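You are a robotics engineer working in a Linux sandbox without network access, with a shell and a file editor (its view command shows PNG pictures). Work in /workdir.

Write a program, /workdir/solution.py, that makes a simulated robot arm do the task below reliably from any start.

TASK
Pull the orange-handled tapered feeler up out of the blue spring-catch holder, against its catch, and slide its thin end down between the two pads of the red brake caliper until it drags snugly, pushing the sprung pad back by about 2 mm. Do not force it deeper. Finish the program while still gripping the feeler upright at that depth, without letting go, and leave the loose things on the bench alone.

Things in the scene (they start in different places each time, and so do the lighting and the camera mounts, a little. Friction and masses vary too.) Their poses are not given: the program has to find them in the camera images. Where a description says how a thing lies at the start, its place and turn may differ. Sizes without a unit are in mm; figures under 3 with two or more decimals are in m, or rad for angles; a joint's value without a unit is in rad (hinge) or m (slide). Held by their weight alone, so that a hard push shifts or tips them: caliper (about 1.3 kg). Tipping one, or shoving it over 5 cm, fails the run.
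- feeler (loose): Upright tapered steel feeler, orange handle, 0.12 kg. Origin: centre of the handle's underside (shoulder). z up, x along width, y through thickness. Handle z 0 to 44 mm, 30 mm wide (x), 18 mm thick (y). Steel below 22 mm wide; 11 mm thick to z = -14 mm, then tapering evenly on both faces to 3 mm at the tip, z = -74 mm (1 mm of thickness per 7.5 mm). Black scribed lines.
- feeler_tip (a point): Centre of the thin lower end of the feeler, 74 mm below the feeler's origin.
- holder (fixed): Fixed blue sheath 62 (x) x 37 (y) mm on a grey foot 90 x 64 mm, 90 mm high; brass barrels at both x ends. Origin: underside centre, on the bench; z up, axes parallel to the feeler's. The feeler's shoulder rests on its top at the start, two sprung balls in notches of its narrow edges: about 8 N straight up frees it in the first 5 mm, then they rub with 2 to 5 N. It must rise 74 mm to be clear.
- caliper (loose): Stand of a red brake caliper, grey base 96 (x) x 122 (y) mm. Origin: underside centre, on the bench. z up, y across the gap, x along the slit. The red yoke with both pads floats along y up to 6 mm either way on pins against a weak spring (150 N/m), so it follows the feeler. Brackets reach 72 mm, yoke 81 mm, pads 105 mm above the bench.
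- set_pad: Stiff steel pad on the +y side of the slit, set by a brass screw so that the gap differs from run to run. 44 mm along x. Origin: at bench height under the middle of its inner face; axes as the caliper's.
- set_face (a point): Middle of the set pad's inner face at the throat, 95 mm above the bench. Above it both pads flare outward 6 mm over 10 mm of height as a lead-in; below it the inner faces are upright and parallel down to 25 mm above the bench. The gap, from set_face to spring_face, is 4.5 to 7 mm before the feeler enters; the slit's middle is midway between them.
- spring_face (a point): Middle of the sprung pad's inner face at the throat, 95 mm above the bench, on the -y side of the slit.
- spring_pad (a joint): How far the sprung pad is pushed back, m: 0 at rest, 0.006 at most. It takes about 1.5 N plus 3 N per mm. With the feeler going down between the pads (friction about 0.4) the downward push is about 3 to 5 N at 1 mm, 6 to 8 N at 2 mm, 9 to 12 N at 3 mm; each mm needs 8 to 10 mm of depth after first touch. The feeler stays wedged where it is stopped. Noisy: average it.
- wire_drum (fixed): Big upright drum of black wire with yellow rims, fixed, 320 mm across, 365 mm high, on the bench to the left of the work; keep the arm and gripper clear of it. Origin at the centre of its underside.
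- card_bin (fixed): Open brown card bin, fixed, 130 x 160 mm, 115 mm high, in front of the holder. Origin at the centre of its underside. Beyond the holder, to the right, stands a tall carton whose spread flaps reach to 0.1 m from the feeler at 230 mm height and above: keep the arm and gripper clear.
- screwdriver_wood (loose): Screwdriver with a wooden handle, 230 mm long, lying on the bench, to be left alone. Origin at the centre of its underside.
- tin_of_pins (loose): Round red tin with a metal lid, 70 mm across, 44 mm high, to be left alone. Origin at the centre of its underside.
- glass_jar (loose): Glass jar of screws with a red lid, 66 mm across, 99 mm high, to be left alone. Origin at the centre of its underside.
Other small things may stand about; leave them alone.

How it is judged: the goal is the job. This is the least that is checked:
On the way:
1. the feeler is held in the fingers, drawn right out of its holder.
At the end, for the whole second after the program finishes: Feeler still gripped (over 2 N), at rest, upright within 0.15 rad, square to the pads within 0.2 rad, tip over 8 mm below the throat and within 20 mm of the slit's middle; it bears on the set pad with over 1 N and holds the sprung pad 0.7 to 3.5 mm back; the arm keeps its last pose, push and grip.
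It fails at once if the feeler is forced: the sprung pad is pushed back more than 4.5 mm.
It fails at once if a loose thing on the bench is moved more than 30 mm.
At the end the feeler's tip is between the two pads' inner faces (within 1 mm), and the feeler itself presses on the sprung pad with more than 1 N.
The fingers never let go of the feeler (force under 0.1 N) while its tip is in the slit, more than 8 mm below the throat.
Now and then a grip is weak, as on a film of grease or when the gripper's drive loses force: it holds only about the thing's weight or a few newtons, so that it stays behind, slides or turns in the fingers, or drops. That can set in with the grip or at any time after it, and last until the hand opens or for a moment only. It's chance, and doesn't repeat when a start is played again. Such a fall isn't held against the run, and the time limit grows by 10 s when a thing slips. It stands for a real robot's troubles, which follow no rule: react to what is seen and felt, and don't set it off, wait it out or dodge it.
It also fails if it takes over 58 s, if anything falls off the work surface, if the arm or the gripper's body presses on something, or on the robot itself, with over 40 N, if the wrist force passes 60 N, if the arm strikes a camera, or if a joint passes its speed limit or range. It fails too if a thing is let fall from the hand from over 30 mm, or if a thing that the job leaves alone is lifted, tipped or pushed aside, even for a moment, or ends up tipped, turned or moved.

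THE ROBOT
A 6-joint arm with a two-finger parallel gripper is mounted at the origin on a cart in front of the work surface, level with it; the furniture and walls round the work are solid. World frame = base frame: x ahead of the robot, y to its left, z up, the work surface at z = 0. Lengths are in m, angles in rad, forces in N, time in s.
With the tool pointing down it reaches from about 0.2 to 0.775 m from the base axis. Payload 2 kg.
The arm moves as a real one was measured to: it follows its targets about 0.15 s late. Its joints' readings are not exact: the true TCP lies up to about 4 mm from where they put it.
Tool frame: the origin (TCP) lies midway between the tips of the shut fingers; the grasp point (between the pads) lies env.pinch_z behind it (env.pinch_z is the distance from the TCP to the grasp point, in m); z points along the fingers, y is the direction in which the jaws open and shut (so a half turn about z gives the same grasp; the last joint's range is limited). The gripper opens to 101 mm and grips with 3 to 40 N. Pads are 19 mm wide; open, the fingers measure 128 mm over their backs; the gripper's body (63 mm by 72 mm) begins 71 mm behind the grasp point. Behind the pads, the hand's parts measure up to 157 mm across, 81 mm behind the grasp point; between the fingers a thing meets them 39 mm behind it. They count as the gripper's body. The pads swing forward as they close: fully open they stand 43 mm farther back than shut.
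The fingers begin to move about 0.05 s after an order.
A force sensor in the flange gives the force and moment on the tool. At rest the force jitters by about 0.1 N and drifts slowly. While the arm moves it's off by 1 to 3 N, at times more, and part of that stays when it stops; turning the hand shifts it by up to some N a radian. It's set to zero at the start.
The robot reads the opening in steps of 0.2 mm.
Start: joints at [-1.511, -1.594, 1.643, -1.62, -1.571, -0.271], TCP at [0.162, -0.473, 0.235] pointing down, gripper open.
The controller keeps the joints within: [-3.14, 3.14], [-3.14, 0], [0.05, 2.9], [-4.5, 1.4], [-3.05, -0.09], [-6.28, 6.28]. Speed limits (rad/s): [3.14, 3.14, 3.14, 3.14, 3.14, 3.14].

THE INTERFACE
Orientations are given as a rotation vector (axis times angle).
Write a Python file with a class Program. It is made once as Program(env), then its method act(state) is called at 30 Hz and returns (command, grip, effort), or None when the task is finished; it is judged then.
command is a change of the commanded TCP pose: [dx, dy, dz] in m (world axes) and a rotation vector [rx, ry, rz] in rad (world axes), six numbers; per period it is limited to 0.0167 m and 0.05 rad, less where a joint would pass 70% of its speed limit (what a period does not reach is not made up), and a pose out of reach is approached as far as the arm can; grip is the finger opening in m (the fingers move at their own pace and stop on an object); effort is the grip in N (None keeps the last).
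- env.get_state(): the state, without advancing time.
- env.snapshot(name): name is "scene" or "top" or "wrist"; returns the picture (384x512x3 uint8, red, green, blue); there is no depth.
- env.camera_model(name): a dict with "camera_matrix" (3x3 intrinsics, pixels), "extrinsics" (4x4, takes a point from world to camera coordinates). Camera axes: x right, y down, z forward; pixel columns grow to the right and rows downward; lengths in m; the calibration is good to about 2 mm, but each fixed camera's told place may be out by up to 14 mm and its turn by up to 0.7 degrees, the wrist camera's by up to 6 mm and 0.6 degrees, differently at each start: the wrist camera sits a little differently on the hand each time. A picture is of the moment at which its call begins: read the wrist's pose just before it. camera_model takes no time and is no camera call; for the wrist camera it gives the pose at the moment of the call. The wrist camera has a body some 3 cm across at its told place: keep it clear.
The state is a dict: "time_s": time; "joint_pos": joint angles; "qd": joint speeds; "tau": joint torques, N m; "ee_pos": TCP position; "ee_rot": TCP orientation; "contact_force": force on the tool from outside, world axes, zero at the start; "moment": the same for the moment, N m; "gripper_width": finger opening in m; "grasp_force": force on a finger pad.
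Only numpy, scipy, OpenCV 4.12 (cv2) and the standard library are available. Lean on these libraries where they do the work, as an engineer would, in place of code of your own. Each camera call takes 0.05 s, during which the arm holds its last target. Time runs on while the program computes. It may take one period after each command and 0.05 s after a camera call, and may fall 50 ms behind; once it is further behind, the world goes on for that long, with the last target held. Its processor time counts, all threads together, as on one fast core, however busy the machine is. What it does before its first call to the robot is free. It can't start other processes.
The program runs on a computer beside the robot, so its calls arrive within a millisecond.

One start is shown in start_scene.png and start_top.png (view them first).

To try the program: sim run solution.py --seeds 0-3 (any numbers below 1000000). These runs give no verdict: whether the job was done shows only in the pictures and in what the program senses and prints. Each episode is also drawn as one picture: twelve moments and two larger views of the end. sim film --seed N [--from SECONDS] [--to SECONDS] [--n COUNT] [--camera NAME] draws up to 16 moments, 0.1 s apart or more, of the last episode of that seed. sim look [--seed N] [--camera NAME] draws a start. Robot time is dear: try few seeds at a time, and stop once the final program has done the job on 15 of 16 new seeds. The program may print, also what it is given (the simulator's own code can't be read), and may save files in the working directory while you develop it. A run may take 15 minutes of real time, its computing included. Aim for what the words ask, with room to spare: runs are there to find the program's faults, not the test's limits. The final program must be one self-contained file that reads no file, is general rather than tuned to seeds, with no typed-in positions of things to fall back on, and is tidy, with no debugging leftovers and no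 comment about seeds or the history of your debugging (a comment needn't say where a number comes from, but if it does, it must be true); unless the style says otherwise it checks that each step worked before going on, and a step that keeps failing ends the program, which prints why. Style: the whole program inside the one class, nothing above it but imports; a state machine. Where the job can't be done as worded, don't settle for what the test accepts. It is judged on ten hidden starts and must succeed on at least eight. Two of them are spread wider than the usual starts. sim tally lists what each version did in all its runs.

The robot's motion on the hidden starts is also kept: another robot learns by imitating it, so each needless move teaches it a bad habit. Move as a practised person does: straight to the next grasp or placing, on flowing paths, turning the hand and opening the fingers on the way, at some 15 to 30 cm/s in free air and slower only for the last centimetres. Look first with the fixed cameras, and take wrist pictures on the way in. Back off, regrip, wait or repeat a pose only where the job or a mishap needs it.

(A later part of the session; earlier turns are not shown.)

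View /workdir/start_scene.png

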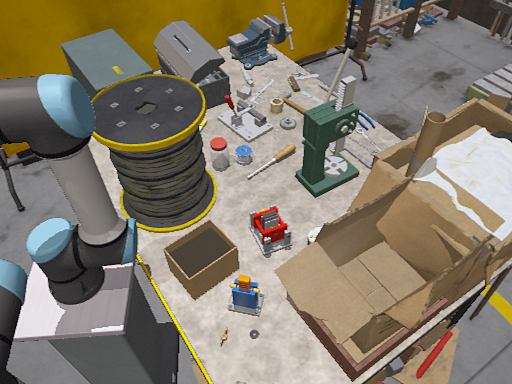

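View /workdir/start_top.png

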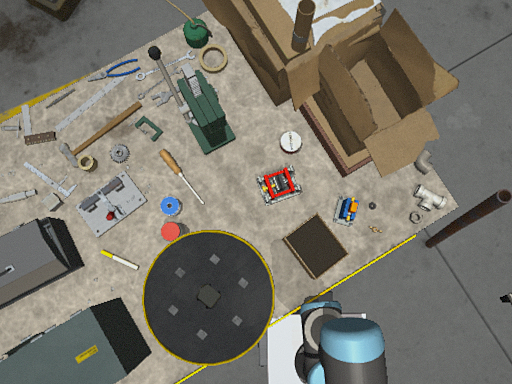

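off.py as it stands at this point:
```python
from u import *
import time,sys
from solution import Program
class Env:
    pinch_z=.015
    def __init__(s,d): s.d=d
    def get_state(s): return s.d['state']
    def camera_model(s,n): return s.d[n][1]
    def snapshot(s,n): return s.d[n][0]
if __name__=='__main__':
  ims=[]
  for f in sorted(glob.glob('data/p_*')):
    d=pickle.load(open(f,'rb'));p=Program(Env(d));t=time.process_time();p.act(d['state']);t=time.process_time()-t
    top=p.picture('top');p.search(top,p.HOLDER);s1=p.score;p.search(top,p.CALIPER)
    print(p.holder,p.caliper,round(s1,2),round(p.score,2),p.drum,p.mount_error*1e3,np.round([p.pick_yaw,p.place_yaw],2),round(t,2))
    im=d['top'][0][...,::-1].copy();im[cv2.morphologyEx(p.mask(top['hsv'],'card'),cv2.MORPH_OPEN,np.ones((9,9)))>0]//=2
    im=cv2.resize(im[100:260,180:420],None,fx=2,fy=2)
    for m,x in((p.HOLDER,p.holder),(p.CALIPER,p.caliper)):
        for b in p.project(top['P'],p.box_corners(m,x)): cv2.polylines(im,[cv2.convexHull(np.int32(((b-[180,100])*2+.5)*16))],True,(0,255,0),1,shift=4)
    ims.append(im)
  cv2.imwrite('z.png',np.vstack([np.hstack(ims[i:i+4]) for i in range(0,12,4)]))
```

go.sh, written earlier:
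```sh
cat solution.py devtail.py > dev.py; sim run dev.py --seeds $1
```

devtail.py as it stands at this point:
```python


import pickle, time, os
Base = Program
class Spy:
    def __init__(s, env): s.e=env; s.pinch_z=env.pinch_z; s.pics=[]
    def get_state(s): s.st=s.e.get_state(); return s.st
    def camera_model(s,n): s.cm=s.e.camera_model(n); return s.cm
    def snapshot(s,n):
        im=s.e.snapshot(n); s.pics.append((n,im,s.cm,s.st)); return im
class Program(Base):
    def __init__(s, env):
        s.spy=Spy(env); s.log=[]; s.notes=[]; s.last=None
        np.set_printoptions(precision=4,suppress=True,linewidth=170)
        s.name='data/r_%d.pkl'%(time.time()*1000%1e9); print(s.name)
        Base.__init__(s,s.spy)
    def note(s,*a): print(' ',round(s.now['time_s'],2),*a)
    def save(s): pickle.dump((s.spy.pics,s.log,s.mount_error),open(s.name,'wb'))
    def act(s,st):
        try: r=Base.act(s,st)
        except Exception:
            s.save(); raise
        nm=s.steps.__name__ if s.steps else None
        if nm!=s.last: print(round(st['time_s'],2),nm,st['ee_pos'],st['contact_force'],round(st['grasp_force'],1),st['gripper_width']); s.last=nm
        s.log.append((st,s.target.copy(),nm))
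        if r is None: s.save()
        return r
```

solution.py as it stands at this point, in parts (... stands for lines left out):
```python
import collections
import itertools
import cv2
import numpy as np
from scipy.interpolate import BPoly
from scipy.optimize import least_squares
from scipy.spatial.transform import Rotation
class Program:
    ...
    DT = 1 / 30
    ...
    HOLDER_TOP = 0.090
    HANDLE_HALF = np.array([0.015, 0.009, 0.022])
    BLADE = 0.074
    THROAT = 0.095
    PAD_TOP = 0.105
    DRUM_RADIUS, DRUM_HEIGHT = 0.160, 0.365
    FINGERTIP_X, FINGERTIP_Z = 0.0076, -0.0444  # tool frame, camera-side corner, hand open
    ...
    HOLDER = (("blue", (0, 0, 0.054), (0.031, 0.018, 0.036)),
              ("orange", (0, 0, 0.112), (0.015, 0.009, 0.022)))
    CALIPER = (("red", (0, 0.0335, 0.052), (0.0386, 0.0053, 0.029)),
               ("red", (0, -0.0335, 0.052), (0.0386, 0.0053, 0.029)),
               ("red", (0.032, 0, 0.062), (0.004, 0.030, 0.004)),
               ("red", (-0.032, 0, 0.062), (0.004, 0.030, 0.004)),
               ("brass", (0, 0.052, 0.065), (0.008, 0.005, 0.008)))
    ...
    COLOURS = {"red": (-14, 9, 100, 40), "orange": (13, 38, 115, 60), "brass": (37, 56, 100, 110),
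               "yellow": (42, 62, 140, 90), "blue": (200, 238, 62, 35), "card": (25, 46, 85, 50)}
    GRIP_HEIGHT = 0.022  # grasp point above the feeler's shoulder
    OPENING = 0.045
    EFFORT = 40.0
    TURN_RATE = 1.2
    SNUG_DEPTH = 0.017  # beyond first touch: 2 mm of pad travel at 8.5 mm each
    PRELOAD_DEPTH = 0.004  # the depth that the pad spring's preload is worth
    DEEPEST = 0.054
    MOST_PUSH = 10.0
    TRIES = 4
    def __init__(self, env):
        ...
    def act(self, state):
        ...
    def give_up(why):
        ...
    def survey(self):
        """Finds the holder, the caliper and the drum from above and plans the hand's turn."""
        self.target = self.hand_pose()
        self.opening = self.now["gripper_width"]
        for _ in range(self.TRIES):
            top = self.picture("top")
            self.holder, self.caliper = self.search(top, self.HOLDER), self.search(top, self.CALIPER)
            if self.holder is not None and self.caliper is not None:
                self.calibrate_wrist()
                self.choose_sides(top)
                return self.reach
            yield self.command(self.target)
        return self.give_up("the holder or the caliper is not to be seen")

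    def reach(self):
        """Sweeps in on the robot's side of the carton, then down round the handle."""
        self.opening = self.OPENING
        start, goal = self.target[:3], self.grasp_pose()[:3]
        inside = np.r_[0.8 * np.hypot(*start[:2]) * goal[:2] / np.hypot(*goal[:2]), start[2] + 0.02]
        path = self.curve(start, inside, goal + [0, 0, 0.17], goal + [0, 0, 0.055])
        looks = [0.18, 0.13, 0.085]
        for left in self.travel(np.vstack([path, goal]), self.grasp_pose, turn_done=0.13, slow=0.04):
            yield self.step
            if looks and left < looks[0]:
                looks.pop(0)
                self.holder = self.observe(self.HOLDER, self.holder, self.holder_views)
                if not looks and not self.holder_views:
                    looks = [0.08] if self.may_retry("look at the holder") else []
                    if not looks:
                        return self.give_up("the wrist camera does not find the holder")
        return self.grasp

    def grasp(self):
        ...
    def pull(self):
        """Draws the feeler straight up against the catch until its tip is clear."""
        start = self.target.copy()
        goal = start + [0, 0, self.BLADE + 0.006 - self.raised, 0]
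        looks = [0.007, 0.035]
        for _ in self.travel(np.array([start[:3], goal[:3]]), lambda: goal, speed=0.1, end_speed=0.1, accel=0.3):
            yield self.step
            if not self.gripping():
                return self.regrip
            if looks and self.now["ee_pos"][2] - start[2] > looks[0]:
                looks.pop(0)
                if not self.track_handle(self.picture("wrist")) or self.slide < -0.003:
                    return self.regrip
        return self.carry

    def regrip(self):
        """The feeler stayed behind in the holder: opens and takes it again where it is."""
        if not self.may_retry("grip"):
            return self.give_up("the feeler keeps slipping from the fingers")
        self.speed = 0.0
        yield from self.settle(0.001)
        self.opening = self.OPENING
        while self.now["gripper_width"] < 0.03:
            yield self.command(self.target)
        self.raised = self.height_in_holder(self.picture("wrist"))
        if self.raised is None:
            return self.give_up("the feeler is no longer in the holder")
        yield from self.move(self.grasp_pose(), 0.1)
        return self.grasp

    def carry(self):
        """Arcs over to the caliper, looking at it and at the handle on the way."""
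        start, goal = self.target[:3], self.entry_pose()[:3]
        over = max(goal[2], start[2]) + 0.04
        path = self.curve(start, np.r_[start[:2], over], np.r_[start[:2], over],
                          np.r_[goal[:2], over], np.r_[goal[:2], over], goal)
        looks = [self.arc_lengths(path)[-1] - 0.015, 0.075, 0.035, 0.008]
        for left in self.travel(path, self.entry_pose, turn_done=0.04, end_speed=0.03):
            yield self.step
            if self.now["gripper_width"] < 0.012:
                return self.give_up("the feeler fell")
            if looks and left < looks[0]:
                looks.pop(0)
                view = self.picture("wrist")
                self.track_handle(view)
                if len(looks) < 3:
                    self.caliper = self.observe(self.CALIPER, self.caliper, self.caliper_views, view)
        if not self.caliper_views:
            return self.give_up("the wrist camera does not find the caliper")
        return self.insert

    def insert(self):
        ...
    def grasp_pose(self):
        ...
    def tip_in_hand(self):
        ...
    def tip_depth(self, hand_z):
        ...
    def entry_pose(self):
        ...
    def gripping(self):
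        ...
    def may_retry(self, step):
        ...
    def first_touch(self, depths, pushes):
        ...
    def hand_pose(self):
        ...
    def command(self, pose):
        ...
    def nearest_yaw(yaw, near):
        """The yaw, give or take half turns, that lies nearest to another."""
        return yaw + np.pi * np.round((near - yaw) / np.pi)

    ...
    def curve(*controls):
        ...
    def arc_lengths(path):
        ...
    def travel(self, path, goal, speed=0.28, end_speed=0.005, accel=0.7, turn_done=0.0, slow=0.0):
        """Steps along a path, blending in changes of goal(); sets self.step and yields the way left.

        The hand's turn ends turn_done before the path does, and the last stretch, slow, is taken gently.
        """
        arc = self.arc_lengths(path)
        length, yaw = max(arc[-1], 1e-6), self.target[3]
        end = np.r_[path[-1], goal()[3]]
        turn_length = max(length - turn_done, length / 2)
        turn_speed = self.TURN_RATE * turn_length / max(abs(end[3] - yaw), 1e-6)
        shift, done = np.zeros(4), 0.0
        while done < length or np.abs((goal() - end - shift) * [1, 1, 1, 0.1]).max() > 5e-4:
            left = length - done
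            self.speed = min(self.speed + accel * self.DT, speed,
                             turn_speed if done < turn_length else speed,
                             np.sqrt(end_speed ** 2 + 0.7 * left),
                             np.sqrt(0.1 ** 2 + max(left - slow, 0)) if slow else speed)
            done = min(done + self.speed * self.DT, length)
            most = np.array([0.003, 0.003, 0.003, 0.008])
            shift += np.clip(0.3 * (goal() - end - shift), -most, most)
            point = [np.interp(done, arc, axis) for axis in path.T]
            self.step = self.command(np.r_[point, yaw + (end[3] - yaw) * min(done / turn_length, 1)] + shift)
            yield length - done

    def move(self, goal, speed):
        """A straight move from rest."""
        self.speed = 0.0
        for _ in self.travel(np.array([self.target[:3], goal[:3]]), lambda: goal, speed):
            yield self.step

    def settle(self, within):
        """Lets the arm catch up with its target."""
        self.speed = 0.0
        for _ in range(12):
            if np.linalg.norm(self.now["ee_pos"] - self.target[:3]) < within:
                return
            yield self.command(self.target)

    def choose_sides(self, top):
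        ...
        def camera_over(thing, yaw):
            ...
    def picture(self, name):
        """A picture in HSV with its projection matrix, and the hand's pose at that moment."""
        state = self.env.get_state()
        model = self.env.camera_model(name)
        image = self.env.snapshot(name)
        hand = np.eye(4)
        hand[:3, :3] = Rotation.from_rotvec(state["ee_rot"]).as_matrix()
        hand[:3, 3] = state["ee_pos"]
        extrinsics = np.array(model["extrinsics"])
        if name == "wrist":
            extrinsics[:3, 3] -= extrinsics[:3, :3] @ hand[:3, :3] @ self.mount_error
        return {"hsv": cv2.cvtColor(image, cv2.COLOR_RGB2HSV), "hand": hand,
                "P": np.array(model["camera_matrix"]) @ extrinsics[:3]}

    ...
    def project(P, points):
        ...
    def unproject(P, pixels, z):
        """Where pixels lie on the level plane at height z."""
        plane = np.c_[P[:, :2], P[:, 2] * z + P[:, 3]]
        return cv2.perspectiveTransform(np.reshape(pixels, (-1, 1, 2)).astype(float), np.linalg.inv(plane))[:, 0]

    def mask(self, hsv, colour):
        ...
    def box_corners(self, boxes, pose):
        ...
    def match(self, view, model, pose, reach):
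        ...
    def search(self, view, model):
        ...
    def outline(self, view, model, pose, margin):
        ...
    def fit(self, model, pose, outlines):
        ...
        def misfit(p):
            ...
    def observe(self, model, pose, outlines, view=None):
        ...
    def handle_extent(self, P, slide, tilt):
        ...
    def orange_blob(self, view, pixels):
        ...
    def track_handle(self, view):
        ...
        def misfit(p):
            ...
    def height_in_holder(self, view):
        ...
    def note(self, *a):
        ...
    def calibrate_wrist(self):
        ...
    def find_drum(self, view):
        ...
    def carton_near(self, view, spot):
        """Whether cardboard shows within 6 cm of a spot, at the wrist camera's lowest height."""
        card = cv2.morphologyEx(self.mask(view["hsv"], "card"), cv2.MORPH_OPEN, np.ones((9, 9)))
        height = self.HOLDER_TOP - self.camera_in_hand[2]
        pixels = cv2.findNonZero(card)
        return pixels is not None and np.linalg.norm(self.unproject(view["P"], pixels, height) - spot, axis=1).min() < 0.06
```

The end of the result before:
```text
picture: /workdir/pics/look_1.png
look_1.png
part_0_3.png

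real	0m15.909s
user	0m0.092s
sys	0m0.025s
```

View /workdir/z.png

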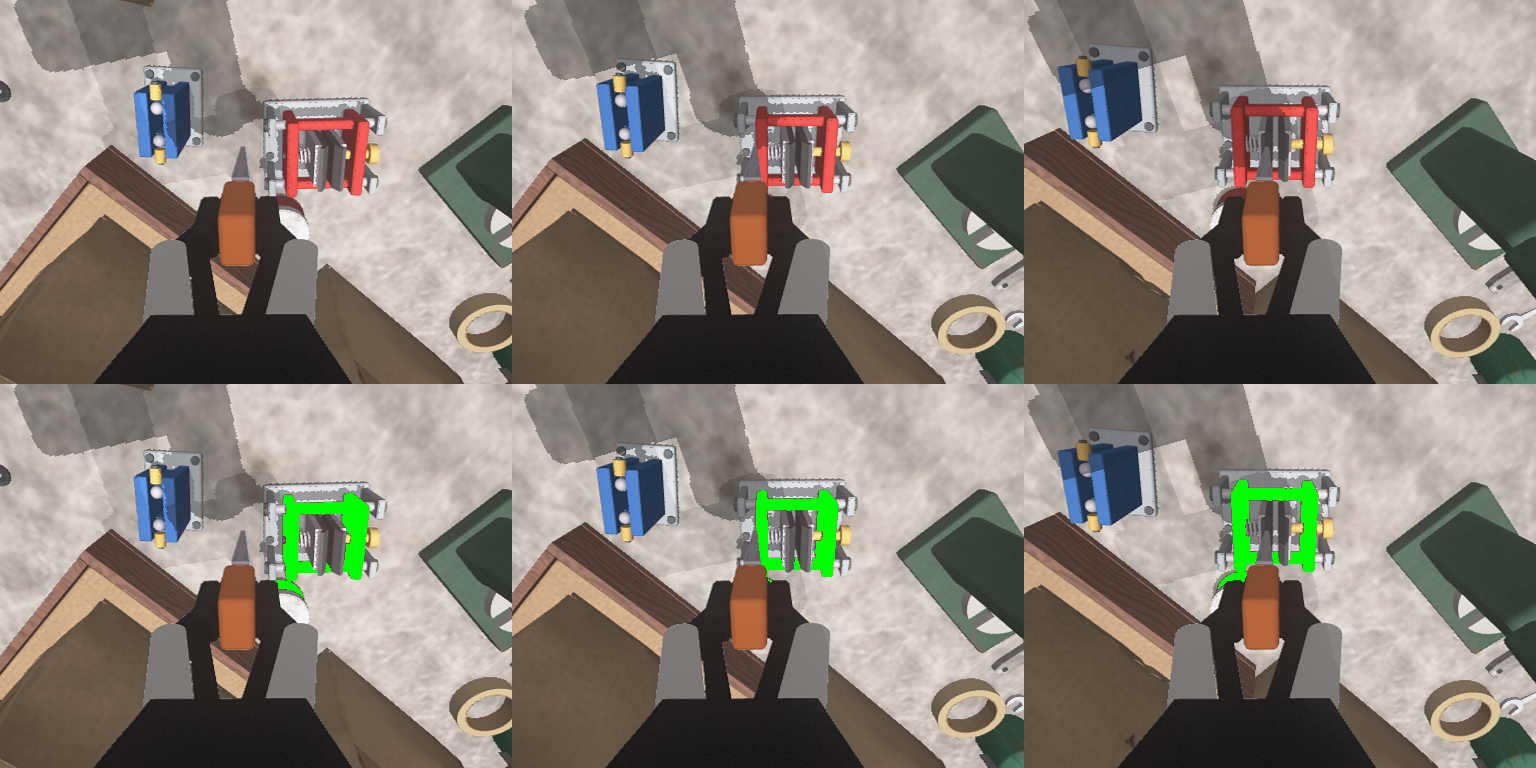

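```bash
cd /workdir; cp solution.py v2.py; cat > solution.py <<'E'
import collections
import itertools

import cv2
import numpy as np
from scipy.interpolate import BPoly
from scipy.optimize import least_squares
from scipy.spatial.transform import Rotation


class Program:
    """Draws the feeler from its holder and slides it snugly between the caliper's pads.

    A state machine. Each state is a generator that yields one command per period and returns
    the next state, or None to end the program:

        survey -> reach -> grasp -> pull -> carry -> insert

    with put_back, reseat, regrip and back_off for mishaps. Poses are (x, y, z, yaw), the hand's
    with the tool pointing down. Units are m, rad, s and N.
    """

    DT = 1 / 30

    # Dimensions of the things and of the hand.
    HOLDER_TOP = 0.090
    HANDLE_HALF = np.array([0.015, 0.009, 0.022])
    BLADE = 0.074
    THROAT = 0.095
    PAD_TOP = 0.105
    DRUM_RADIUS, DRUM_HEIGHT = 0.160, 0.365
    FINGERTIP_X, FINGERTIP_Z = 0.0076, -0.0444  # camera-side corner of an open finger, tool frame

    # Things as coloured boxes (colour, centre, half size); the first colour gives the outline.
    HOLDER = (("blue", (0, 0, 0.054), (0.031, 0.018, 0.036)),
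              ("orange", (0, 0, 0.112), HANDLE_HALF))
    CALIPER = (("red", (0, 0.0335, 0.052), (0.0386, 0.0053, 0.029)),
               ("red", (0, -0.0335, 0.052), (0.0386, 0.0053, 0.029)),
               ("red", (0.032, 0, 0.062), (0.004, 0.030, 0.004)),
               ("red", (-0.032, 0, 0.062), (0.004, 0.030, 0.004)),
               ("brass", (0, 0.052, 0.065), (0.008, 0.005, 0.008)))
    # Range of hue in degrees, least saturation and least value out of 255.
    COLOURS = {"red": (-14, 9, 100, 40), "orange": (13, 38, 115, 60), "brass": (37, 56, 100, 110),
               "yellow": (42, 62, 140, 90), "blue": (200, 238, 62, 35), "card": (25, 46, 85, 50)}

    GRIP_HEIGHT = 0.022  # of the grasp point above the feeler's shoulder
    OPENING = 0.045
    EFFORT = 40.0
    TURN_RATE = 1.2
    SNUG_DEPTH = 0.0175  # beyond first touch, for about 2 mm of pad travel
    PRELOAD_DEPTH = 0.004  # the depth that the pad spring's preload is worth
    DRAG_SLOPE = 270.0  # usual rise of the push with depth
    MOST_PUSH = 10.0
    TRIES = 4

    def __init__(self, env):
        self.env = env
        angles = np.linspace(0, 2 * np.pi, 48, endpoint=False)
        self.normals = np.c_[np.cos(angles), np.sin(angles)]
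        self.corners = np.array(list(itertools.product((-1, 1), repeat=3)), float)
        self.now = self.target = self.step = self.opening = None
        self.speed = 0.0
        self.mount_error, self.camera_in_hand = np.zeros(3), None
        self.holder = self.caliper = self.pick_yaw = self.place_yaw = None
        self.holder_views, self.caliper_views = [], []
        self.in_slit, self.raised = False, 0.0  # where the feeler stands to be grasped
        self.slide, self.tilt, self.handle_bias = 0.0, 0.0, None  # how it sits in the hand
        self.weak_ticks = 0
        self.failures = collections.Counter()
        self.steps = self.survey()

    def act(self, state):
        self.now = state
        self.weak_ticks = self.weak_ticks + 1 if state["grasp_force"] < 2.5 else 0
        while self.steps is not None:
            try:
                return next(self.steps)
            except StopIteration as finished:
                self.steps = finished.value() if finished.value else None
        return None

    # ------------------------------------------------------------------ states of the job

    def survey(self):
        """Finds the holder and the caliper from above and plans how the hand will face."""
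        x_axis = Rotation.from_rotvec(self.now["ee_rot"]).apply([1, 0, 0])
        self.target = np.r_[self.now["ee_pos"], np.arctan2(x_axis[1], x_axis[0])]
        self.opening = self.now["gripper_width"]
        for _ in range(self.TRIES):
            top = self.picture("top")
            self.holder, self.caliper = self.search(top, self.HOLDER), self.search(top, self.CALIPER)
            if self.holder is not None and self.caliper is not None:
                self.calibrate_wrist()
                self.choose_sides(top)
                return self.reach
            yield self.command(self.target)
        return self.give_up("the holder or the caliper is not to be seen")

    def reach(self):
        """Sweeps in on the robot's side of the carton, then down round the handle."""
        self.opening = self.OPENING
        start, goal = self.target[:3], self.grasp_pose()[:3]
        inside = np.r_[0.8 * np.hypot(*start[:2]) * goal[:2] / np.hypot(*goal[:2]), start[2] + 0.02]
        path = np.vstack([self.curve(start, inside, goal + [0, 0, 0.17], goal + [0, 0, 0.055]), goal])
        looks = [0.18, 0.13, 0.085]
        for left in self.travel(path, self.grasp_pose, turn_done=0.13, gentle=0.04):
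            yield self.step
            if looks and left < looks[0]:
                looks.pop(0)
                self.holder = self.refine(self.picture("wrist"), self.HOLDER, self.holder, self.holder_views)
                if not looks and not self.holder_views:
                    return self.give_up("the wrist camera does not find the holder")
        return self.grasp

    def grasp(self):
        """Closes on the handle's broad faces and sees how it sits in the hand."""
        yield from self.settle(0.002)
        self.opening = 0.0
        firm = 0
        for _ in range(25):
            yield self.command(self.target)
            firm = firm + 1 if self.firm_grip() else 0
            if firm == 2:
                break
        self.slide = self.tilt = 0.0
        if firm < 2 or not self.track_handle(self.picture("wrist")):
            return self.regrip
        return self.back_off if self.in_slit else self.pull

    def pull(self):
        """Draws the feeler straight up against the catch until its tip is clear."""
        start, seated = self.target, self.slide
        goal = np.r_[start[:2], self.hand_height(self.holder[2] + self.HOLDER_TOP + 0.006), start[3]]
        looks = [0.007, 0.030, 0.055]
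        for _ in self.travel(np.array([start[:3], goal[:3]]), lambda: goal, speed=0.12, end_speed=0.12, accel=0.3):
            yield self.step
            if looks and (self.now["ee_pos"][2] - start[2] > looks[0] or not self.firm_grip()):
                looks.pop(0)
                if not self.track_handle(self.picture("wrist")) or self.slide < seated - 0.003:
                    return self.reseat
            if not self.firm_grip():
                return self.reseat
        return self.carry

    def carry(self):
        """Arcs over to the caliper, looking at it and at the handle on the way."""
        path = self.arc_to(self.entry_pose())
        looks = [self.arc_lengths(path)[-1] - 0.012, 0.075, 0.035, 0.008]
        for left in self.travel(path, self.entry_pose, turn_done=0.04, end_speed=0.035):
            yield self.step
            if self.empty_hand():
                return self.regrip
            if self.failing_grip():
                return self.put_back
            if looks and left < looks[0]:
                looks.pop(0)
                view = self.picture("wrist")
                self.track_handle(view)
                if len(looks) < 3:
                    self.caliper = self.refine(view, self.CALIPER, self.caliper, self.caliper_views)
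                elif self.slide < -0.004:
                    return self.reseat
                if self.badly_held():
                    return self.put_back
        return self.insert if self.caliper_views else self.back_off

    def insert(self):
        """Slides the feeler down to a set depth beyond where it first touches both pads.

        The depth is the feeler's own, so if it slips up in the fingers the hand follows through.
        """
        heights, forces = [], []
        look_ticks, look_heights = [0], [self.hand_height(0)]
        throat = self.caliper[2] + self.THROAT
        resting = 0
        for tick in range(360):
            heights.append(self.now["ee_pos"][2])
            forces.append(self.now["contact_force"][2])
            if tick % 15 == 14 or resting == 7:
                self.track_handle(self.picture("wrist"))
                look_ticks.append(tick)
                look_heights.append(self.hand_height(0))
            depths = throat - heights + np.interp(range(tick + 1), look_ticks, look_heights)
            touch, push = self.feel(depths, np.array(forces))
            if self.empty_hand():
                return self.regrip
            if self.failing_grip() or abs(self.tilt) > 0.12:
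                return self.put_back
            if touch is None:
                if push > 4.5 or depths[-1] > 0.044:
                    return self.back_off
                left = np.inf
            else:
                if push > self.MOST_PUSH and depths[-1] - touch < 0.008:
                    return self.back_off
                lowest = max(self.hand_height(throat - touch - self.SNUG_DEPTH),
                             self.caliper[2] + self.PAD_TOP + 0.002)
                left = self.target[2] - lowest if push < self.MOST_PUSH else 0.0
            if resting >= 7 and left < 0.0015:
                if push < 2.5 or depths[-1] - touch < 0.008:
                    return self.back_off
                print(f"Snug: {1000 * (depths[-1] - touch):.1f} mm past first touch, pushing {push:.1f} N.")
                return None
            resting = resting + 1 if left < (0.0015 if resting else 0.0002) else 0
            speed = 0 if resting else min(0.035 if depths[-1] < 0.002 else 0.022, 0.004 + 4 * left)
            yield self.command(self.target - [0, 0, speed * self.DT, 0])
        return self.give_up("the feeler does not get to its depth")

    # ------------------------------------------------------------------ states for mishaps

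    def back_off(self):
        """Lifts the tip back above the pads and aims again."""
        if not self.may_retry("insert"):
            return self.give_up("the feeler does not go in snugly between the pads")
        yield from self.move(np.r_[self.target[:2], self.entry_pose()[2] + 0.01, self.target[3]], 0.08)
        yield from self.settle(0.001)
        if self.empty_hand():
            return self.regrip
        view = self.picture("wrist")
        self.track_handle(view)
        if self.badly_held():
            return self.put_back
        self.caliper_views = []
        self.caliper = self.refine(view, self.CALIPER, self.caliper, self.caliper_views)
        if not self.caliper_views:
            return self.back_off
        yield from self.move(self.entry_pose(), 0.08)
        return self.insert

    def put_back(self):
        """Takes a badly held feeler back over the holder, where the hand may let go of it."""
        clear = self.entry_pose()[2]
        if self.target[2] < clear:
            yield from self.move(np.r_[self.target[:2], clear, self.target[3]], 0.05)
        else:
            yield from self.settle(0.005)
        if self.empty_hand():
            return self.regrip
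        self.track_handle(self.picture("wrist"))
        goal = self.tip_over(self.holder, self.pick_yaw, self.HOLDER_TOP + 0.008)
        for _ in self.travel(self.arc_to(goal), lambda: goal, speed=0.2, accel=0.4):
            yield self.step
            if self.empty_hand():
                return self.regrip
        self.track_handle(self.picture("wrist"))
        yield from self.move(self.tip_over(self.holder, self.pick_yaw, self.HOLDER_TOP + 0.006), 0.05)
        return self.reseat

    def reseat(self):
        """Lowers a feeler that stands high in the holder, so that it cannot fall when let go."""
        yield from self.settle(0.001)
        if self.empty_hand() or not self.track_handle(self.picture("wrist")):
            return self.regrip
        self.in_slit, self.raised = False, 0.012 - min(self.slide, 0)
        goal = self.grasp_pose()
        if self.target[2] - goal[2] > 0.015:
            free = self.now["contact_force"][2]
            for _ in self.travel(np.array([self.target[:3], goal[:3]]), lambda: goal, speed=0.04):
                yield self.step
                if self.now["contact_force"][2] - free > 18:
                    yield self.command(np.r_[self.now["ee_pos"], self.target[3]])
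                    return self.give_up("the feeler does not go back into the holder")
        return self.regrip

    def regrip(self):
        """Opens the hand, finds where the feeler stands and goes to take it again."""
        if not self.may_retry("grip"):
            return self.give_up("the feeler keeps slipping from the fingers")
        yield from self.settle(0.001)
        self.opening = self.OPENING
        for _ in range(10):
            yield self.command(self.target)
        self.in_slit = (np.linalg.norm(self.target[:2] - self.caliper[:2])
                        < np.linalg.norm(self.target[:2] - self.holder[:2]))
        self.raised = self.standing_height(self.picture("wrist"))
        if self.raised is None:
            return self.give_up("the feeler fell and stands neither in the holder nor in the caliper")
        start, goal = self.target[:3], self.grasp_pose()
        above = np.r_[goal[:2], max(start[2], goal[2])]
        for _ in self.travel(self.curve(start, above, above, goal[:3]), lambda: goal, speed=0.1):
            yield self.step
        return self.grasp

    # ------------------------------------------------------------------ checks

    @staticmethod
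    def give_up(why):
        print(f"Stopped: {why}.")

    def may_retry(self, step):
        self.failures[step] += 1
        return self.failures[step] <= self.TRIES

    def firm_grip(self):
        return 0.014 < self.now["gripper_width"] < 0.021 and self.now["grasp_force"] > 0.4 * self.EFFORT

    def failing_grip(self):
        return self.weak_ticks > 9

    def empty_hand(self):
        return self.now["gripper_width"] < 0.012

    def badly_held(self):
        return self.slide < -0.015 or abs(self.tilt) > 0.12

    def feel(self, depths, forces):
        """The depth of first touch (None before it) and the present push above the free level.

        The push is level until the taper meets both pads; there it steps up, then rises evenly.
        """
        free = np.median(forces[depths <= max(0.007, depths[0])])
        pushes = forces - free
        push = pushes[-3:].mean()
        if depths[-1] < 0.008 or np.convolve(pushes * (depths > 0.007), np.ones(4) / 4).max() < 1.8:
            return None, push
        touches = np.arange(0.005, depths.max(), 0.00025)
        past = depths - touches[:, None]
        ramps = (past > 0) * (past + self.PRELOAD_DEPTH)
        trust = 0.01 ** 2
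        slopes = (ramps @ pushes + trust * self.DRAG_SLOPE) / ((ramps ** 2).sum(1) + trust)
        costs = ((slopes[:, None] * ramps - pushes) ** 2).sum(1) + trust * (slopes - self.DRAG_SLOPE) ** 2
        return touches[costs.argmin()], push

    # ------------------------------------------------------------------ goals

    @staticmethod
    def nearest_yaw(yaw, near):
        """The yaw, give or take half turns, that lies nearest to another."""
        return yaw + np.pi * np.round((near - yaw) / np.pi)

    def choose_sides(self, top):
        """Keeps the wrist camera on the robot's side, away from the carton, unless the drum is there."""
        def camera_over(thing, yaw):
            return thing[:2] + Rotation.from_euler("xz", [np.pi, yaw]).apply(self.camera_in_hand)[:2]

        self.pick_yaw = self.nearest_yaw(self.holder[3], np.arctan2(self.holder[1], self.holder[0]) - np.pi)
        self.place_yaw = self.nearest_yaw(self.caliper[3], self.pick_yaw)
        way = np.linspace(camera_over(self.holder, self.pick_yaw), camera_over(self.caliper, self.place_yaw))
        if np.linalg.norm(way - self.find_drum(top), axis=1).min() < self.DRUM_RADIUS + 0.045:
            self.place_yaw += np.pi
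            if not self.carton_near(top, camera_over(self.holder, self.pick_yaw + np.pi)):
                self.pick_yaw += np.pi

    def grasp_pose(self):
        stand, facing = (self.caliper, self.place_yaw) if self.in_slit else (self.holder, self.pick_yaw)
        shoulder = stand[2] + self.HOLDER_TOP + self.raised
        return np.r_[stand[:2], shoulder + self.GRIP_HEIGHT - self.env.pinch_z, self.nearest_yaw(stand[3], facing)]

    def hand_height(self, tip_height):
        """The TCP's height when the held feeler's tip is at the given one."""
        return tip_height + (self.BLADE + self.GRIP_HEIGHT - self.slide) * np.cos(self.tilt) - self.env.pinch_z

    def tip_over(self, thing, facing, height):
        """The hand's pose that puts the tip at a height over a thing's middle, square to it."""
        yaw = self.nearest_yaw(thing[3], facing)
        lean = (self.BLADE + self.GRIP_HEIGHT - self.slide) * np.sin(self.tilt)
        return np.r_[thing[:2] + lean * np.array([np.cos(yaw), np.sin(yaw)]), self.hand_height(thing[2] + height), yaw]

    def entry_pose(self):
        return self.tip_over(self.caliper, self.place_yaw, self.PAD_TOP + 0.006)

    # ------------------------------------------------------------------ motion

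    def command(self, pose):
        change = pose - self.target
        self.target = np.array(pose)
        return np.r_[change[:3], 0, 0, change[3]], self.opening, self.EFFORT

    @staticmethod
    def curve(*controls):
        return BPoly(np.array(controls)[:, None], [0, 1])(np.linspace(0, 1, 100))

    def arc_to(self, goal):
        """A low arc that leaves straight up and arrives straight down."""
        over = max(goal[2], self.target[2]) + 0.035
        first, last = np.r_[self.target[:2], over], np.r_[goal[:2], over]
        return self.curve(self.target[:3], first, first, last, last, goal[:3])

    @staticmethod
    def arc_lengths(path):
        return np.r_[0, np.cumsum(np.linalg.norm(np.diff(path, axis=0), axis=1))]

    def travel(self, path, goal, speed=0.28, end_speed=0.005, accel=0.7, turn_done=0.0, gentle=0.0):
        """Steps along a path, blending in changes of goal(); sets self.step and yields the way left.

        The hand's turn ends turn_done before the path does; the last stretch, gentle, is slower.
        """
        arc = self.arc_lengths(path)
        length, yaw = max(arc[-1], 1e-6), self.target[3]
        end = np.r_[path[-1], goal()[3]]
        turn_length = max(length - turn_done, length / 2)
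        turn_speed = self.TURN_RATE * turn_length / max(abs(end[3] - yaw), 1e-6)
        most_shift, close_enough = np.array([0.003, 0.003, 0.003, 0.008]), [0.0005, 0.0005, 0.0005, 0.005]
        shift, done = np.zeros(4), 0.0
        while done < length or np.any(np.abs(goal() - end - shift) > close_enough):
            left = length - done
            self.speed = min(self.speed + accel * self.DT, speed,
                             turn_speed if done < turn_length else speed,
                             np.sqrt(end_speed ** 2 + 0.7 * left),
                             np.sqrt(0.1 ** 2 + max(left - gentle, 0)) if gentle else speed)
            done = min(done + self.speed * self.DT, length)
            shift += np.clip(0.3 * (goal() - end - shift), -most_shift, most_shift)
            point = [np.interp(done, arc, axis) for axis in path.T]
            self.step = self.command(np.r_[point, yaw + (end[3] - yaw) * min(done / turn_length, 1)] + shift)
            yield length - done

    def move(self, goal, speed):
        """A straight move from rest."""
        self.speed = 0.0
        for _ in self.travel(np.array([self.target[:3], goal[:3]]), lambda: goal, speed):
            yield self.step

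    def settle(self, within):
        """Lets the arm catch up with its target."""
        self.speed = 0.0
        for _ in range(12):
            if np.linalg.norm(self.now["ee_pos"] - self.target[:3]) < within:
                return
            yield self.command(self.target)

    # ------------------------------------------------------------------ pictures

    def picture(self, name):
        """A picture in HSV with its projection matrix, and the hand's pose at that moment."""
        state = self.env.get_state()
        model = self.env.camera_model(name)
        image = self.env.snapshot(name)
        hand = np.eye(4)
        hand[:3, :3] = Rotation.from_rotvec(state["ee_rot"]).as_matrix()
        hand[:3, 3] = state["ee_pos"]
        extrinsics = np.array(model["extrinsics"])
        if name == "wrist":
            extrinsics[:3, 3] -= extrinsics[:3, :3] @ hand[:3, :3] @ self.mount_error
        return {"hsv": cv2.cvtColor(image, cv2.COLOR_RGB2HSV), "hand": hand,
                "P": np.array(model["camera_matrix"]) @ extrinsics[:3]}

    @staticmethod
    def project(P, points):
        q = np.asarray(points) @ P[:, :3].T + P[:, 3]
        return q[..., :2] / q[..., 2:]

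    @staticmethod
    def unproject(P, pixels, z):
        """Where pixels lie on the level plane at height z."""
        plane = np.c_[P[:, :2], P[:, 2] * z + P[:, 3]]
        return cv2.perspectiveTransform(np.reshape(pixels, (-1, 1, 2)).astype(float), np.linalg.inv(plane))[:, 0]

    def mask(self, hsv, colour):
        low, high, saturation, value = self.COLOURS[colour]
        seen = cv2.inRange(hsv, (max(low + 1, 0) // 2, saturation, value), (high // 2, 255, 255))
        if low < 0:
            seen |= cv2.inRange(hsv, (180 + low // 2, saturation, value), (180, 255, 255))
        return seen & 1

    def mask_round(self, view, colour, pixels, margin):
        """A colour's mask, kept only within a margin of the hull of some pixels."""
        gate = np.zeros(view["hsv"].shape[:2], np.uint8)
        hull = cv2.convexHull(np.round(pixels).astype(np.int32).reshape(-1, 2))
        cv2.fillConvexPoly(gate, hull, 1)
        cv2.polylines(gate, [hull], True, 1, 2 * margin + 1)
        return self.mask(view["hsv"], colour) & gate

    def extents(self, pixels):
        """How far some pixels reach in each direction: their convex outline."""
        return (np.reshape(pixels, (-1, 2)) @ self.normals.T).max(0)

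    def box_corners(self, boxes, pose):
        local = np.array([np.add(centre, self.corners * half) for _, centre, half in boxes])
        c, s = np.cos(pose[3]), np.sin(pose[3])
        return local @ np.array([[c, s, 0], [-s, c, 0], [0, 0, 1]]) + pose[:3]

    def main_corners(self, model, pose):
        return self.box_corners([box for box in model if box[0] == model[0][0]], pose)

    # ------------------------------------------------------------------ finding things

    def match(self, view, model, pose, reach):
        """Slides a drawing of the model by up to reach pixels; returns the best score and pose."""
        colours = list(dict.fromkeys(box[0] for box in model))
        pixels = self.project(view["P"], self.box_corners(model, pose))
        corner = np.floor(pixels.min((0, 1))).astype(int) - 3
        size = np.ceil(pixels.max((0, 1))).astype(int) + 4 - corner
        drawing = np.zeros((size[1], size[0], len(colours)), np.uint8)
        for box, points in zip(model, pixels):
            hull = cv2.convexHull(np.round((points - corner) * 16).astype(np.int32))
            cv2.fillConvexPoly(drawing, hull, [float(box[0] == c) for c in colours], shift=4)
        window = cv2.warpAffine(view["hsv"], np.c_[np.eye(2), reach - corner], tuple(size + 2 * reach))
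        seen = np.dstack([self.mask(window, c) for c in colours])
        scores = cv2.matchTemplate(np.float32(seen), np.float32(drawing), cv2.TM_CCOEFF_NORMED)
        _, score, _, where = cv2.minMaxLoc(scores)
        z = pose[2] + model[0][1][2]
        centre = self.project(view["P"], np.r_[pose[:2], z]) + where - reach
        return score, np.r_[self.unproject(view["P"], centre, z)[0], pose[2:]]

    def outline(self, view, model, pose, margin):
        """The projection and the outline of the model's main colour, near where it is expected."""
        expected = self.project(view["P"], self.main_corners(model, pose))
        seen = self.mask_round(view, model[0][0], expected, margin)
        points = cv2.findNonZero(seen & (cv2.boxFilter(seen, -1, (3, 3), normalize=False) >= 4))
        extents = np.zeros(len(self.normals)) if points is None else self.extents(cv2.convexHull(points)) + 0.3
        return view["P"], extents

    def fit(self, model, pose, outlines):
        """The pose that best explains the outlines, later ones weighing more, and the last one's misfit."""
        def misfit(p):
            corners = self.main_corners(model, p)
            return np.concatenate([[p[2] / 0.002]] + [
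                (self.extents(self.project(P, corners)) - extents) * 0.6 ** (len(outlines) - 1 - i)
                for i, (P, extents) in enumerate(outlines)])

        best = least_squares(misfit, pose, loss="cauchy", x_scale=[1, 1, 1, 30], max_nfev=15, xtol=1e-4)
        return best.x, np.percentile(np.abs(best.fun[-len(self.normals):]), 75)

    def search(self, view, model):
        """Finds a thing anywhere within the arm's reach; None if it is not there."""
        blobs = cv2.dilate(self.mask(view["hsv"], model[0][0]), np.ones((3, 3)))
        _, _, stats, centres = cv2.connectedComponentsWithStats(blobs)
        spots = self.unproject(view["P"], centres, model[0][1][2])
        tries = [self.match(view, model, np.r_[spot, 0, yaw], 20)
                 for spot, area in zip(spots[1:], stats[1:, cv2.CC_STAT_AREA])
                 if area > 60 and 0.2 < np.hypot(*spot) < 0.85
                 for yaw in np.radians(np.arange(-180, 180, 12))]
        score, pose = max(tries, key=lambda t: t[0], default=(0, None))
        return self.fit(model, pose, [self.outline(view, model, pose, 2)])[0] if score > 0.4 else None

    def refine(self, view, model, pose, outlines):
        """Improves a thing's pose with a wrist picture; a poor picture changes nothing."""
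        score, rough = self.match(view, model, pose, 15 if outlines else 50)
        if score < 0.5:
            return pose
        rough, _ = self.fit(model, rough, [self.outline(view, model, rough, 5)])
        outline = self.outline(view, model, rough, 3)
        better, misfit = self.fit(model, rough, outlines + [outline])
        if misfit > 2.5 or abs(better[2]) > 0.01:
            return pose
        outlines.append(outline)
        return better

    def find_drum(self, view):
        """The centre of the drum's upper yellow rim, by a vote on a grid."""
        cell, half = 0.005, 1.0
        spots = self.unproject(view["P"], cv2.findNonZero(self.mask(view["hsv"], "yellow")), self.DRUM_HEIGHT)
        votes, _, _ = np.histogram2d(*spots.T, bins=int(2 * half / cell), range=[[-half, half]] * 2)
        radius = int(self.DRUM_RADIUS / cell)
        ring = cv2.circle(np.zeros((2 * radius + 3,) * 2), (radius + 1,) * 2, radius - 1, 1.0, 2)
        votes = cv2.filter2D(np.minimum(votes, 1), -1, ring)
        return (np.array(np.unravel_index(votes.argmax(), votes.shape)) + 0.5) * cell - half

    def carton_near(self, view, spot):
        """Whether cardboard shows within 6 cm of a spot, at the wrist camera's lowest height."""
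        pixels = cv2.findNonZero(cv2.morphologyEx(self.mask(view["hsv"], "card"), cv2.MORPH_OPEN, np.ones((9, 9))))
        if pixels is None:
            return False
        card = self.unproject(view["P"], pixels, self.HOLDER_TOP - self.camera_in_hand[2])
        return np.linalg.norm(card - spot, axis=1).min() < 0.06

    def calibrate_wrist(self):
        """Finds the wrist camera's offset from its told place by the open fingertips' inner corners."""
        view = self.picture("wrist")
        P = view["P"] @ view["hand"]
        self.camera_in_hand = -np.linalg.solve(P[:, :3], P[:, 3])
        tips = np.array([[self.FINGERTIP_X, side * self.now["gripper_width"] / 2, self.FINGERTIP_Z]
                         for side in (1, -1)])
        expected = self.project(P, tips)
        seen = []
        for u, v in expected.astype(int):
            patch = view["hsv"][v - 25:v + 35, u - 35:u + 35, 2]
            finger = self.largest_patch(np.uint8(patch < np.percentile(patch, 6) + 22), 3)
            row = np.argmax(finger.sum(1) >= 8)
            columns = np.flatnonzero(finger[min(row + 3, len(finger) - 1)])
            if not len(columns):
                return
            inner = columns[0] - 0.5 if u > expected[:, 0].mean() else columns[-1] + 0.5
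            seen.append([u - 35 + inner, v - 25 + row - 0.5])
        best = least_squares(lambda error: (self.project(P, tips - error) - seen).ravel(), np.zeros(3))
        if np.abs(best.x).max() < 0.012 and np.abs(best.fun).max() < 3:
            self.mount_error = best.x

    @staticmethod
    def largest_patch(mask, thinnest):
        mask = cv2.morphologyEx(mask, cv2.MORPH_OPEN, np.ones((thinnest, thinnest)))
        count, labels, stats, _ = cv2.connectedComponentsWithStats(mask)
        return np.uint8(labels == 1 + stats[1:, cv2.CC_STAT_AREA].argmax()) if count > 1 else mask

    # ------------------------------------------------------------------ watching the feeler

    def handle_outline(self, view, pixels):
        """The outline of the orange handle, sought round the given pixels; None if it is not there."""
        seen = self.mask_round(view, "orange", pixels, 4)
        if seen.sum() < 200:
            return None
        saturation = view["hsv"][..., 1]
        seen &= saturation > 0.74 * np.percentile(saturation[seen > 0], 70)
        points = cv2.findNonZero(self.largest_patch(seen, 5))
        return None if points is None else self.extents(cv2.convexHull(points))

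    def track_handle(self, view):
        """Updates how far the feeler has slid up and tilted in the fingers; False if it is not seen.

        The first picture, with the feeler still seated in the holder, is the reference.
        """
        P = view["P"] @ view["hand"] @ np.diag([1, -1, -1, 1])

        def corners(slide, tilt):
            local = self.corners * self.HANDLE_HALF + [0, 0, self.HANDLE_HALF[2] - self.GRIP_HEIGHT + slide]
            return self.project(P, Rotation.from_euler("y", tilt).apply(local) + [0, 0, self.env.pinch_z])

        seen = self.handle_outline(view, [corners(slide, self.tilt) for slide in (-0.04, max(self.slide, 0) + 0.015)])
        if seen is None:
            return False
        if self.handle_bias is None:
            bias = self.extents(corners(0, 0)) - seen
            self.handle_bias = bias if np.abs(bias).max() < 15 else None
            return self.handle_bias is not None
        best = least_squares(lambda p: self.extents(corners(*p)) - seen - self.handle_bias,
                             [self.slide, self.tilt], loss="soft_l1", x_scale=[1, 30], max_nfev=20)
        if np.abs(best.fun).mean() > 3:
            return False
        self.slide, self.tilt = best.x
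        return True

    def standing_height(self, view):
        """How far above its seat's height the free feeler stands, in the holder or the slit; else None."""
        stand = self.caliper if self.in_slit else self.holder
        heights = np.arange(0, self.BLADE, 0.001)
        pixels = [self.project(view["P"], self.box_corners(self.HOLDER[1:], stand + [0, 0, h, 0])) for h in heights]
        seen = self.handle_outline(view, pixels)
        if seen is None:
            return None
        misfits = [np.abs(self.extents(p) - seen).mean() for p in pixels]
        return heights[np.argmin(misfits)] if min(misfits) < 8 else None
E
cat > devtail.py <<'E'


import pickle, time, os
Base = Program
FAULT = None
class Spy:
    def __init__(s, env): s.e=env; s.pinch_z=env.pinch_z; s.pics=[]
    def get_state(s): s.st=s.e.get_state(); return s.st
    def camera_model(s,n): s.cm=s.e.camera_model(n); return s.cm
    def snapshot(s,n):
        im=s.e.snapshot(n); s.pics.append((n,im,s.cm,s.st)); return im
class Program(Base):
    def __init__(s, env):
        s.spy=Spy(env); s.log=[]; s.last=None; s.t0=None; s.fault=FAULT
        np.set_printoptions(precision=4,suppress=True,linewidth=170)
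        s.name='data/r_%d.pkl'%(time.time()*1000%1e9); print(s.name)
        Base.__init__(s,s.spy)
    def note(s,*a): print(' ',round(s.now['time_s'],2),*a)
    def track_handle(s,v):
        ok=Base.track_handle(s,v)
        if not ok or abs(s.slide)>.0015 or abs(s.tilt)>.04: s.note('hand',ok,round(s.slide*1e3,1),round(s.tilt,3),s.now['ee_pos'][2].round(4),s.now['contact_force'][2].round(1))
        return ok
    def refine(s,v,m,p,o):
        n=len(o); r=Base.refine(s,v,m,p,o)
        if len(o)==n or n==0 or np.abs(r-p)[:2].max()>.002: s.note('refine',len(o)>n,r,(r-p)*1e3)
        return r
    def standing_height(s,v):
        r=Base.standing_height(s,v); s.note('standing',r,s.in_slit); return r
    def save(s): pickle.dump((s.spy.pics,s.log,s.mount_error),open(s.name,'wb'))
    def inject(s,st,nm,r):
        return r
    def act(s,st):
        try: r=Base.act(s,st)
        except Exception:
            s.save(); raise
        nm=s.steps.__name__ if s.steps else None
        if nm!=s.last:
            if nm=='reach': print('sides',np.round([s.pick_yaw,s.place_yaw],2),'mount',(s.mount_error*1e3).round(1))
            if nm not in('reach','grasp','pull','carry','insert') or s.failures: print(round(st['time_s'],2),nm,st['ee_pos'],st['contact_force'],round(st['grasp_force'],1),st['gripper_width'])
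            s.last=nm; s.t0=st['time_s']
        s.log.append((st,s.target.copy(),nm))
        if r is None: s.save()
        else: r=s.inject(st,nm,r)
        return r
E
python3 - <<'E'
from off import *
for f in sorted(glob.glob('data/p_*')):
    d=pickle.load(open(f,'rb'));p=Program(Env(d));t=time.process_time();p.act(d['state']);t=time.process_time()-t
    print(p.holder,p.caliper,p.mount_error*1e3,np.round([p.pick_yaw,p.place_yaw],2),round(t,2))
E
sh go.sh 13-20 | cut -c1-160
```

```text
[ 0.5588  0.0664 -0.0002 -0.4074] [ 0.5371  0.2216 -0.0002  0.1681] [ 1.7485 -1.7639  2.1185] [-3.55 -2.97] 0.69
[ 0.5224 -0.0962 -0.0003 -0.2966] [ 0.5607  0.2925 -0.0004 -0.3557] [ 3.2426 -1.1826 -0.3192] [-3.44 -3.5 ] 0.72
[ 0.6497  0.0943 -0.0003 -2.7956] [ 0.5748  0.2211 -0.0012 -0.0706] [1.1361 3.9692 1.044 ] [-2.8  -3.21] 0.83
[ 0.5014 -0.1405 -0.0001 -3.0819] [ 0.6038  0.0934 -0.0006 -0.2414] [-2.1211 -0.2919  2.5672] [-3.08 -3.38] 0.71
[ 0.557  -0.0052 -0.0004 -0.3368] [ 0.6416  0.1398 -0.0007 -0.2602] [-2.0054 -0.1811 -4.423 ] [-3.48 -3.4 ] 0.7
[ 0.5903  0.1352 -0.0005 -0.1914] [ 0.5237  0.286  -0.0005  0.2692] [-0.7149  1.4104  0.9466] [-0.19  0.27] 0.75
[ 0.5601  0.0536 -0.0004 -0.1534] [ 0.5365  0.2169 -0.001  -0.3963] [-4.7019 -1.6532 -4.0838] [-3.3  -3.54] 0.56
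[ 0.5531 -0.027  -0.0005 -0.0788] [ 0.5818  0.1834 -0.0009 -0.1417] [-1.3042 -1.8896  3.7052] [-3.22 -3.28] 0.74
[ 0.5631  0.0415 -0.0003 -2.932 ] [ 0.5575  0.1921  0.0001 -0.0916] [-0.0982  1.8613  1.2373] [-2.93 -3.23] 0.65
[ 0.699   0.0718 -0.0004 -2.9086] [ 0.6199  0.2228 -0.0007  0.3263] [-1.5316 -2.4816  1.3372] [-2.91 -2.82] 0.67
[ 0.4866 -0.0828 -0.0002 -0.2764] [ 0.5587  0.1073 -0.0009  0.2734] [ 2.635   3.5609 -2.2291] [-3.42 -2.87] 0.8
[ 0.5258  0.104  -0.0001 -0.358 ] [ 0.4794  0.302  -0.0007 -0.2843] [ 3.9043 -2.0484 -1.6195] [-0.36 -0.28] 0.71
seed 13: ran (10.99 s, 0.09 s of it while the program computed)
  peaks (forces smoothed over 0.04 s; joint_speed as a share of its limit): {'wrist_N': 5.46, 'joint_speed': 0.5}
  printed:
    data/r_218588680.pkl
    sides [-3.34 -3.52] mount [-1.5 -3.2  2.1]
      2.96 refine True [ 0.6347  0.1301  0.0015 -0.1963] [-14.9564  -7.5059   1.8709   4.0741]
      6.49 refine True [ 0.5551  0.3259  0.0048 -0.4062] [-14.5137  -9.0536   5.4697 -28.1277]
    Snug: 16.9 mm past first touch, pushing 5.3 N.
    9.64 None [0.5543 0.3263 0.1468] [3.6461 0.5289 4.8671] 36.7 0.017034
seed 14: ran (12.69 s, 0.07 s of it while the program computed)
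  peaks (forces smoothed over 0.04 s; joint_speed as a share of its limit): {'wrist_N': 5.45, 'joint_speed': 0.43}
  printed:
    data/r_218589170.pkl
    sides [-2.79 -2.98] mount [ 0.9 -1.5  1. ]
      2.77 refine True [ 0.6708  0.0405 -0.0008 -2.811 ] [  3.5768 -15.9273  -0.5542 -25.5095]
    4.64 reseat [0.6701 0.0402 0.0992] [-0.1441  0.8883 -1.0606] 12.1 0.017702
      4.79 hand True -2.3 -0.007 0.1014 -0.9
    4.79 regrip [0.6702 0.0402 0.1014] [-0.1655  0.8866 -0.8715] 9.6 0.017702
      5.17 standing 0.0 False
    5.36 grasp [0.6703 0.0402 0.1015] [ 0.1154  0.4198 -0.3574] 0.0 0.044923
    5.76 pull [0.6703 0.0402 0.0991] [0.1087 0.5527 1.5432] 36.2 0.017034
    6.83 carry [0.6703 0.0399 0.1678] [-1.1509  0.06   -2.5338] 35.9 0.017034
      7.78 refine True [0.6125 0.284  0.0023 0.1659] [  4.5739 -15.7735   2.5607   1.3907]
    8.46 insert [0.6124 0.2832 0.2009] [-0.571   0.9632 -1.065 ] 35.9 0.017034
    Snug: 17.0 mm past first touch, pushing 4.6 N.
    11.34 None [0.6121 0.284  0.1372] [-0.3732  0.6809  3.6471] 36.5 0.017034
seed 15: ran (4.51 s, 0.06 s of it while the program computed)
  peaks (forces smoothed over 0.04 s; joint_speed as a share of its limit): {'wrist_N': 1.66, 'joint_speed': 0.26}
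  printed:
    data/r_218589275.pkl
    sides [-0.37 -0.12] mount [-2.5  5.2  3.1]
      2.73 refine False [ 0.5678  0.1257 -0.0005 -0.3693] [0. 0. 0. 0.]
      2.94 refine False [ 0.5678  0.1257 -0.0005 -0.3693] [0. 0. 0. 0.]
      3.16 refine False [ 0.5678  0.1257 -0.0005 -0.3693] [0. 0. 0. 0.]
    Stopped: the wrist camera does not find the holder.
    3.16 None [0.5476 0.1163 0.2046] [-1.3171 -0.0269  1.6913] 0.0 0.044923
seed 16: ran (10.36 s, 0.09 s of it while the program computed)
  peaks (forces smoothed over 0.04 s; joint_speed as a share of its limit): {'wrist_N': 5.53, 'joint_speed': 0.51}
  printed:
    data/r_218588964.pkl
    sides [-3.25 -2.85] mount [1.1 0.9 3.3]
      2.56 refine True [ 0.598   0.0578  0.0016 -0.1329] [ 10.7319  12.2394   1.8751 -26.7545]
      5.79 refine True [0.6219 0.1921 0.0027 0.2711] [ 11.5939  11.9649   2.8878 -17.6644]
    Snug: 16.8 mm past first touch, pushing 6.0 N.
    9.01 None [0.6203 0.1922 0.1438] [-2.7425  2.2825  5.0128] 36.8 0.017034
seed 17: ran (10.43 s, 0.07 s of it while the program computed)
  peaks (forces smoothed over 0.04 s; joint_speed as a share of its limit): {'wrist_N': 5.56, 'joint_speed': 0.54}
  printed:
    data/r_218652725.pkl
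    sides [-3.24 -3.09] mount [-5.7  0.7  3.1]
      2.3 refine False [ 0.543  -0.0089 -0.0008 -0.103 ] [0. 0. 0. 0.]
      2.52 refine True [ 0.5602 -0.0173  0.0006 -0.1108] [17.1964 -8.3988  1.3596 -7.833 ]
      6.07 refine True [0.6125 0.2491 0.0037 0.0735] [14.0108 -9.0085  4.8735 19.9691]
    Snug: 17.4 mm past first touch, pushing 5.3 N.
    9.08 None [0.6116 0.2496 0.1478] [ 2.1552 -1.4607  4.5464] 36.7 0.017034
seed 18: ran (11.53 s, 0.07 s of it while the program computed)
  peaks (forces smoothed over 0.04 s; joint_speed as a share of its limit): {'wrist_N': 5.71, 'joint_speed': 0.55}
  printed:
    data/r_218694864.pkl
    sides [-3.47 -3.08] mount [ 1.5 -1.2  4.3]
      2.53 refine True [ 0.5794  0.0376 -0.0014 -0.3583] [  1.8298 -13.1115  -0.7504 -28.9321]
      6.1 refine True [0.6107 0.2543 0.0016 0.0453] [ -0.2042  -7.7433   2.0692 -16.2979]
    Snug: 16.9 mm past first touch, pushing 6.1 N.
    10.18 None [0.6099 0.2536 0.1295] [ 2.4793 -0.0401  5.3336] 36.8 0.017034
seed 19: ran (10.73 s, 0.1 s of it while the program computed)
  peaks (forces smoothed over 0.04 s; joint_speed as a share of its limit): {'wrist_N': 5.3, 'joint_speed': 0.26}
  printed:
    data/r_218702458.pkl
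    sides [-0.33  0.02] mount [ 0.3  2.9 -0.1]
      2.53 refine True [ 0.5361  0.058  -0.0065 -0.3156] [ -6.3782 -13.3827  -6.102   12.8644]
      3.0 refine True [ 0.534   0.0546  0.0011 -0.348 ] [-0.8306 -2.029   6.0184  3.617 ]
      6.1 refine True [ 0.5082  0.2639 -0.0012  0.0157] [-10.1353 -12.1961  -0.3453  -3.7773]
      6.35 refine True [0.5084 0.2614 0.0001 0.0187] [ 0.1445 -2.485   1.3332  2.9945]
    Snug: 16.9 mm past first touch, pushing 4.8 N.
    9.38 None [0.5087 0.2607 0.1413] [-1.0503 -0.3976  3.5357] 36.6 0.017034
seed 20: ran (10.52 s, 0.09 s of it while the program computed)
  peaks (forces smoothed over 0.04 s; joint_speed as a share of its limit): {'wrist_N': 4.76, 'joint_speed': 0.5}
  printed:
    data/r_218725977.pkl
    sides [-3.12 -2.74] mount [-1.7 -0.5  2. ]
      2.56 refine False [ 0.5853  0.0378 -0.     -3.1242] [0. 0. 0. 0.]
      2.77 refine True [ 0.5911  0.0517  0.     -3.1256] [ 5.8329 13.962   0.0599 -1.3217]
      5.86 refine True [0.5135 0.186  0.0029 0.3826] [  5.146   13.8448   2.59   -16.9987]
    Snug: 17.0 mm past first touch, pushing 4.5 N.
    9.18 None [0.5135 0.1865 0.1418] [ 4.0874 -2.5746  3.9377] 36.5 0.017034
seed 13 drawn, picture: /workdir/pics/film_35_13.png
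seed 14 drawn, picture: /workdir/pics/film_35_14.png
seed 15 drawn, picture: /workdir/pics/film_35_15.png
seed 16 drawn, picture: /workdir/pics/film_35_16.png
seed 17 drawn, picture: /workdir/pics/film_35_17.png
seed 18 drawn, picture: /workdir/pics/film_35_18.png
seed 19 drawn, picture: /workdir/pics/film_35_19.png
seed 20 drawn, picture: /workdir/pics/film_35_20.png
8 run
```

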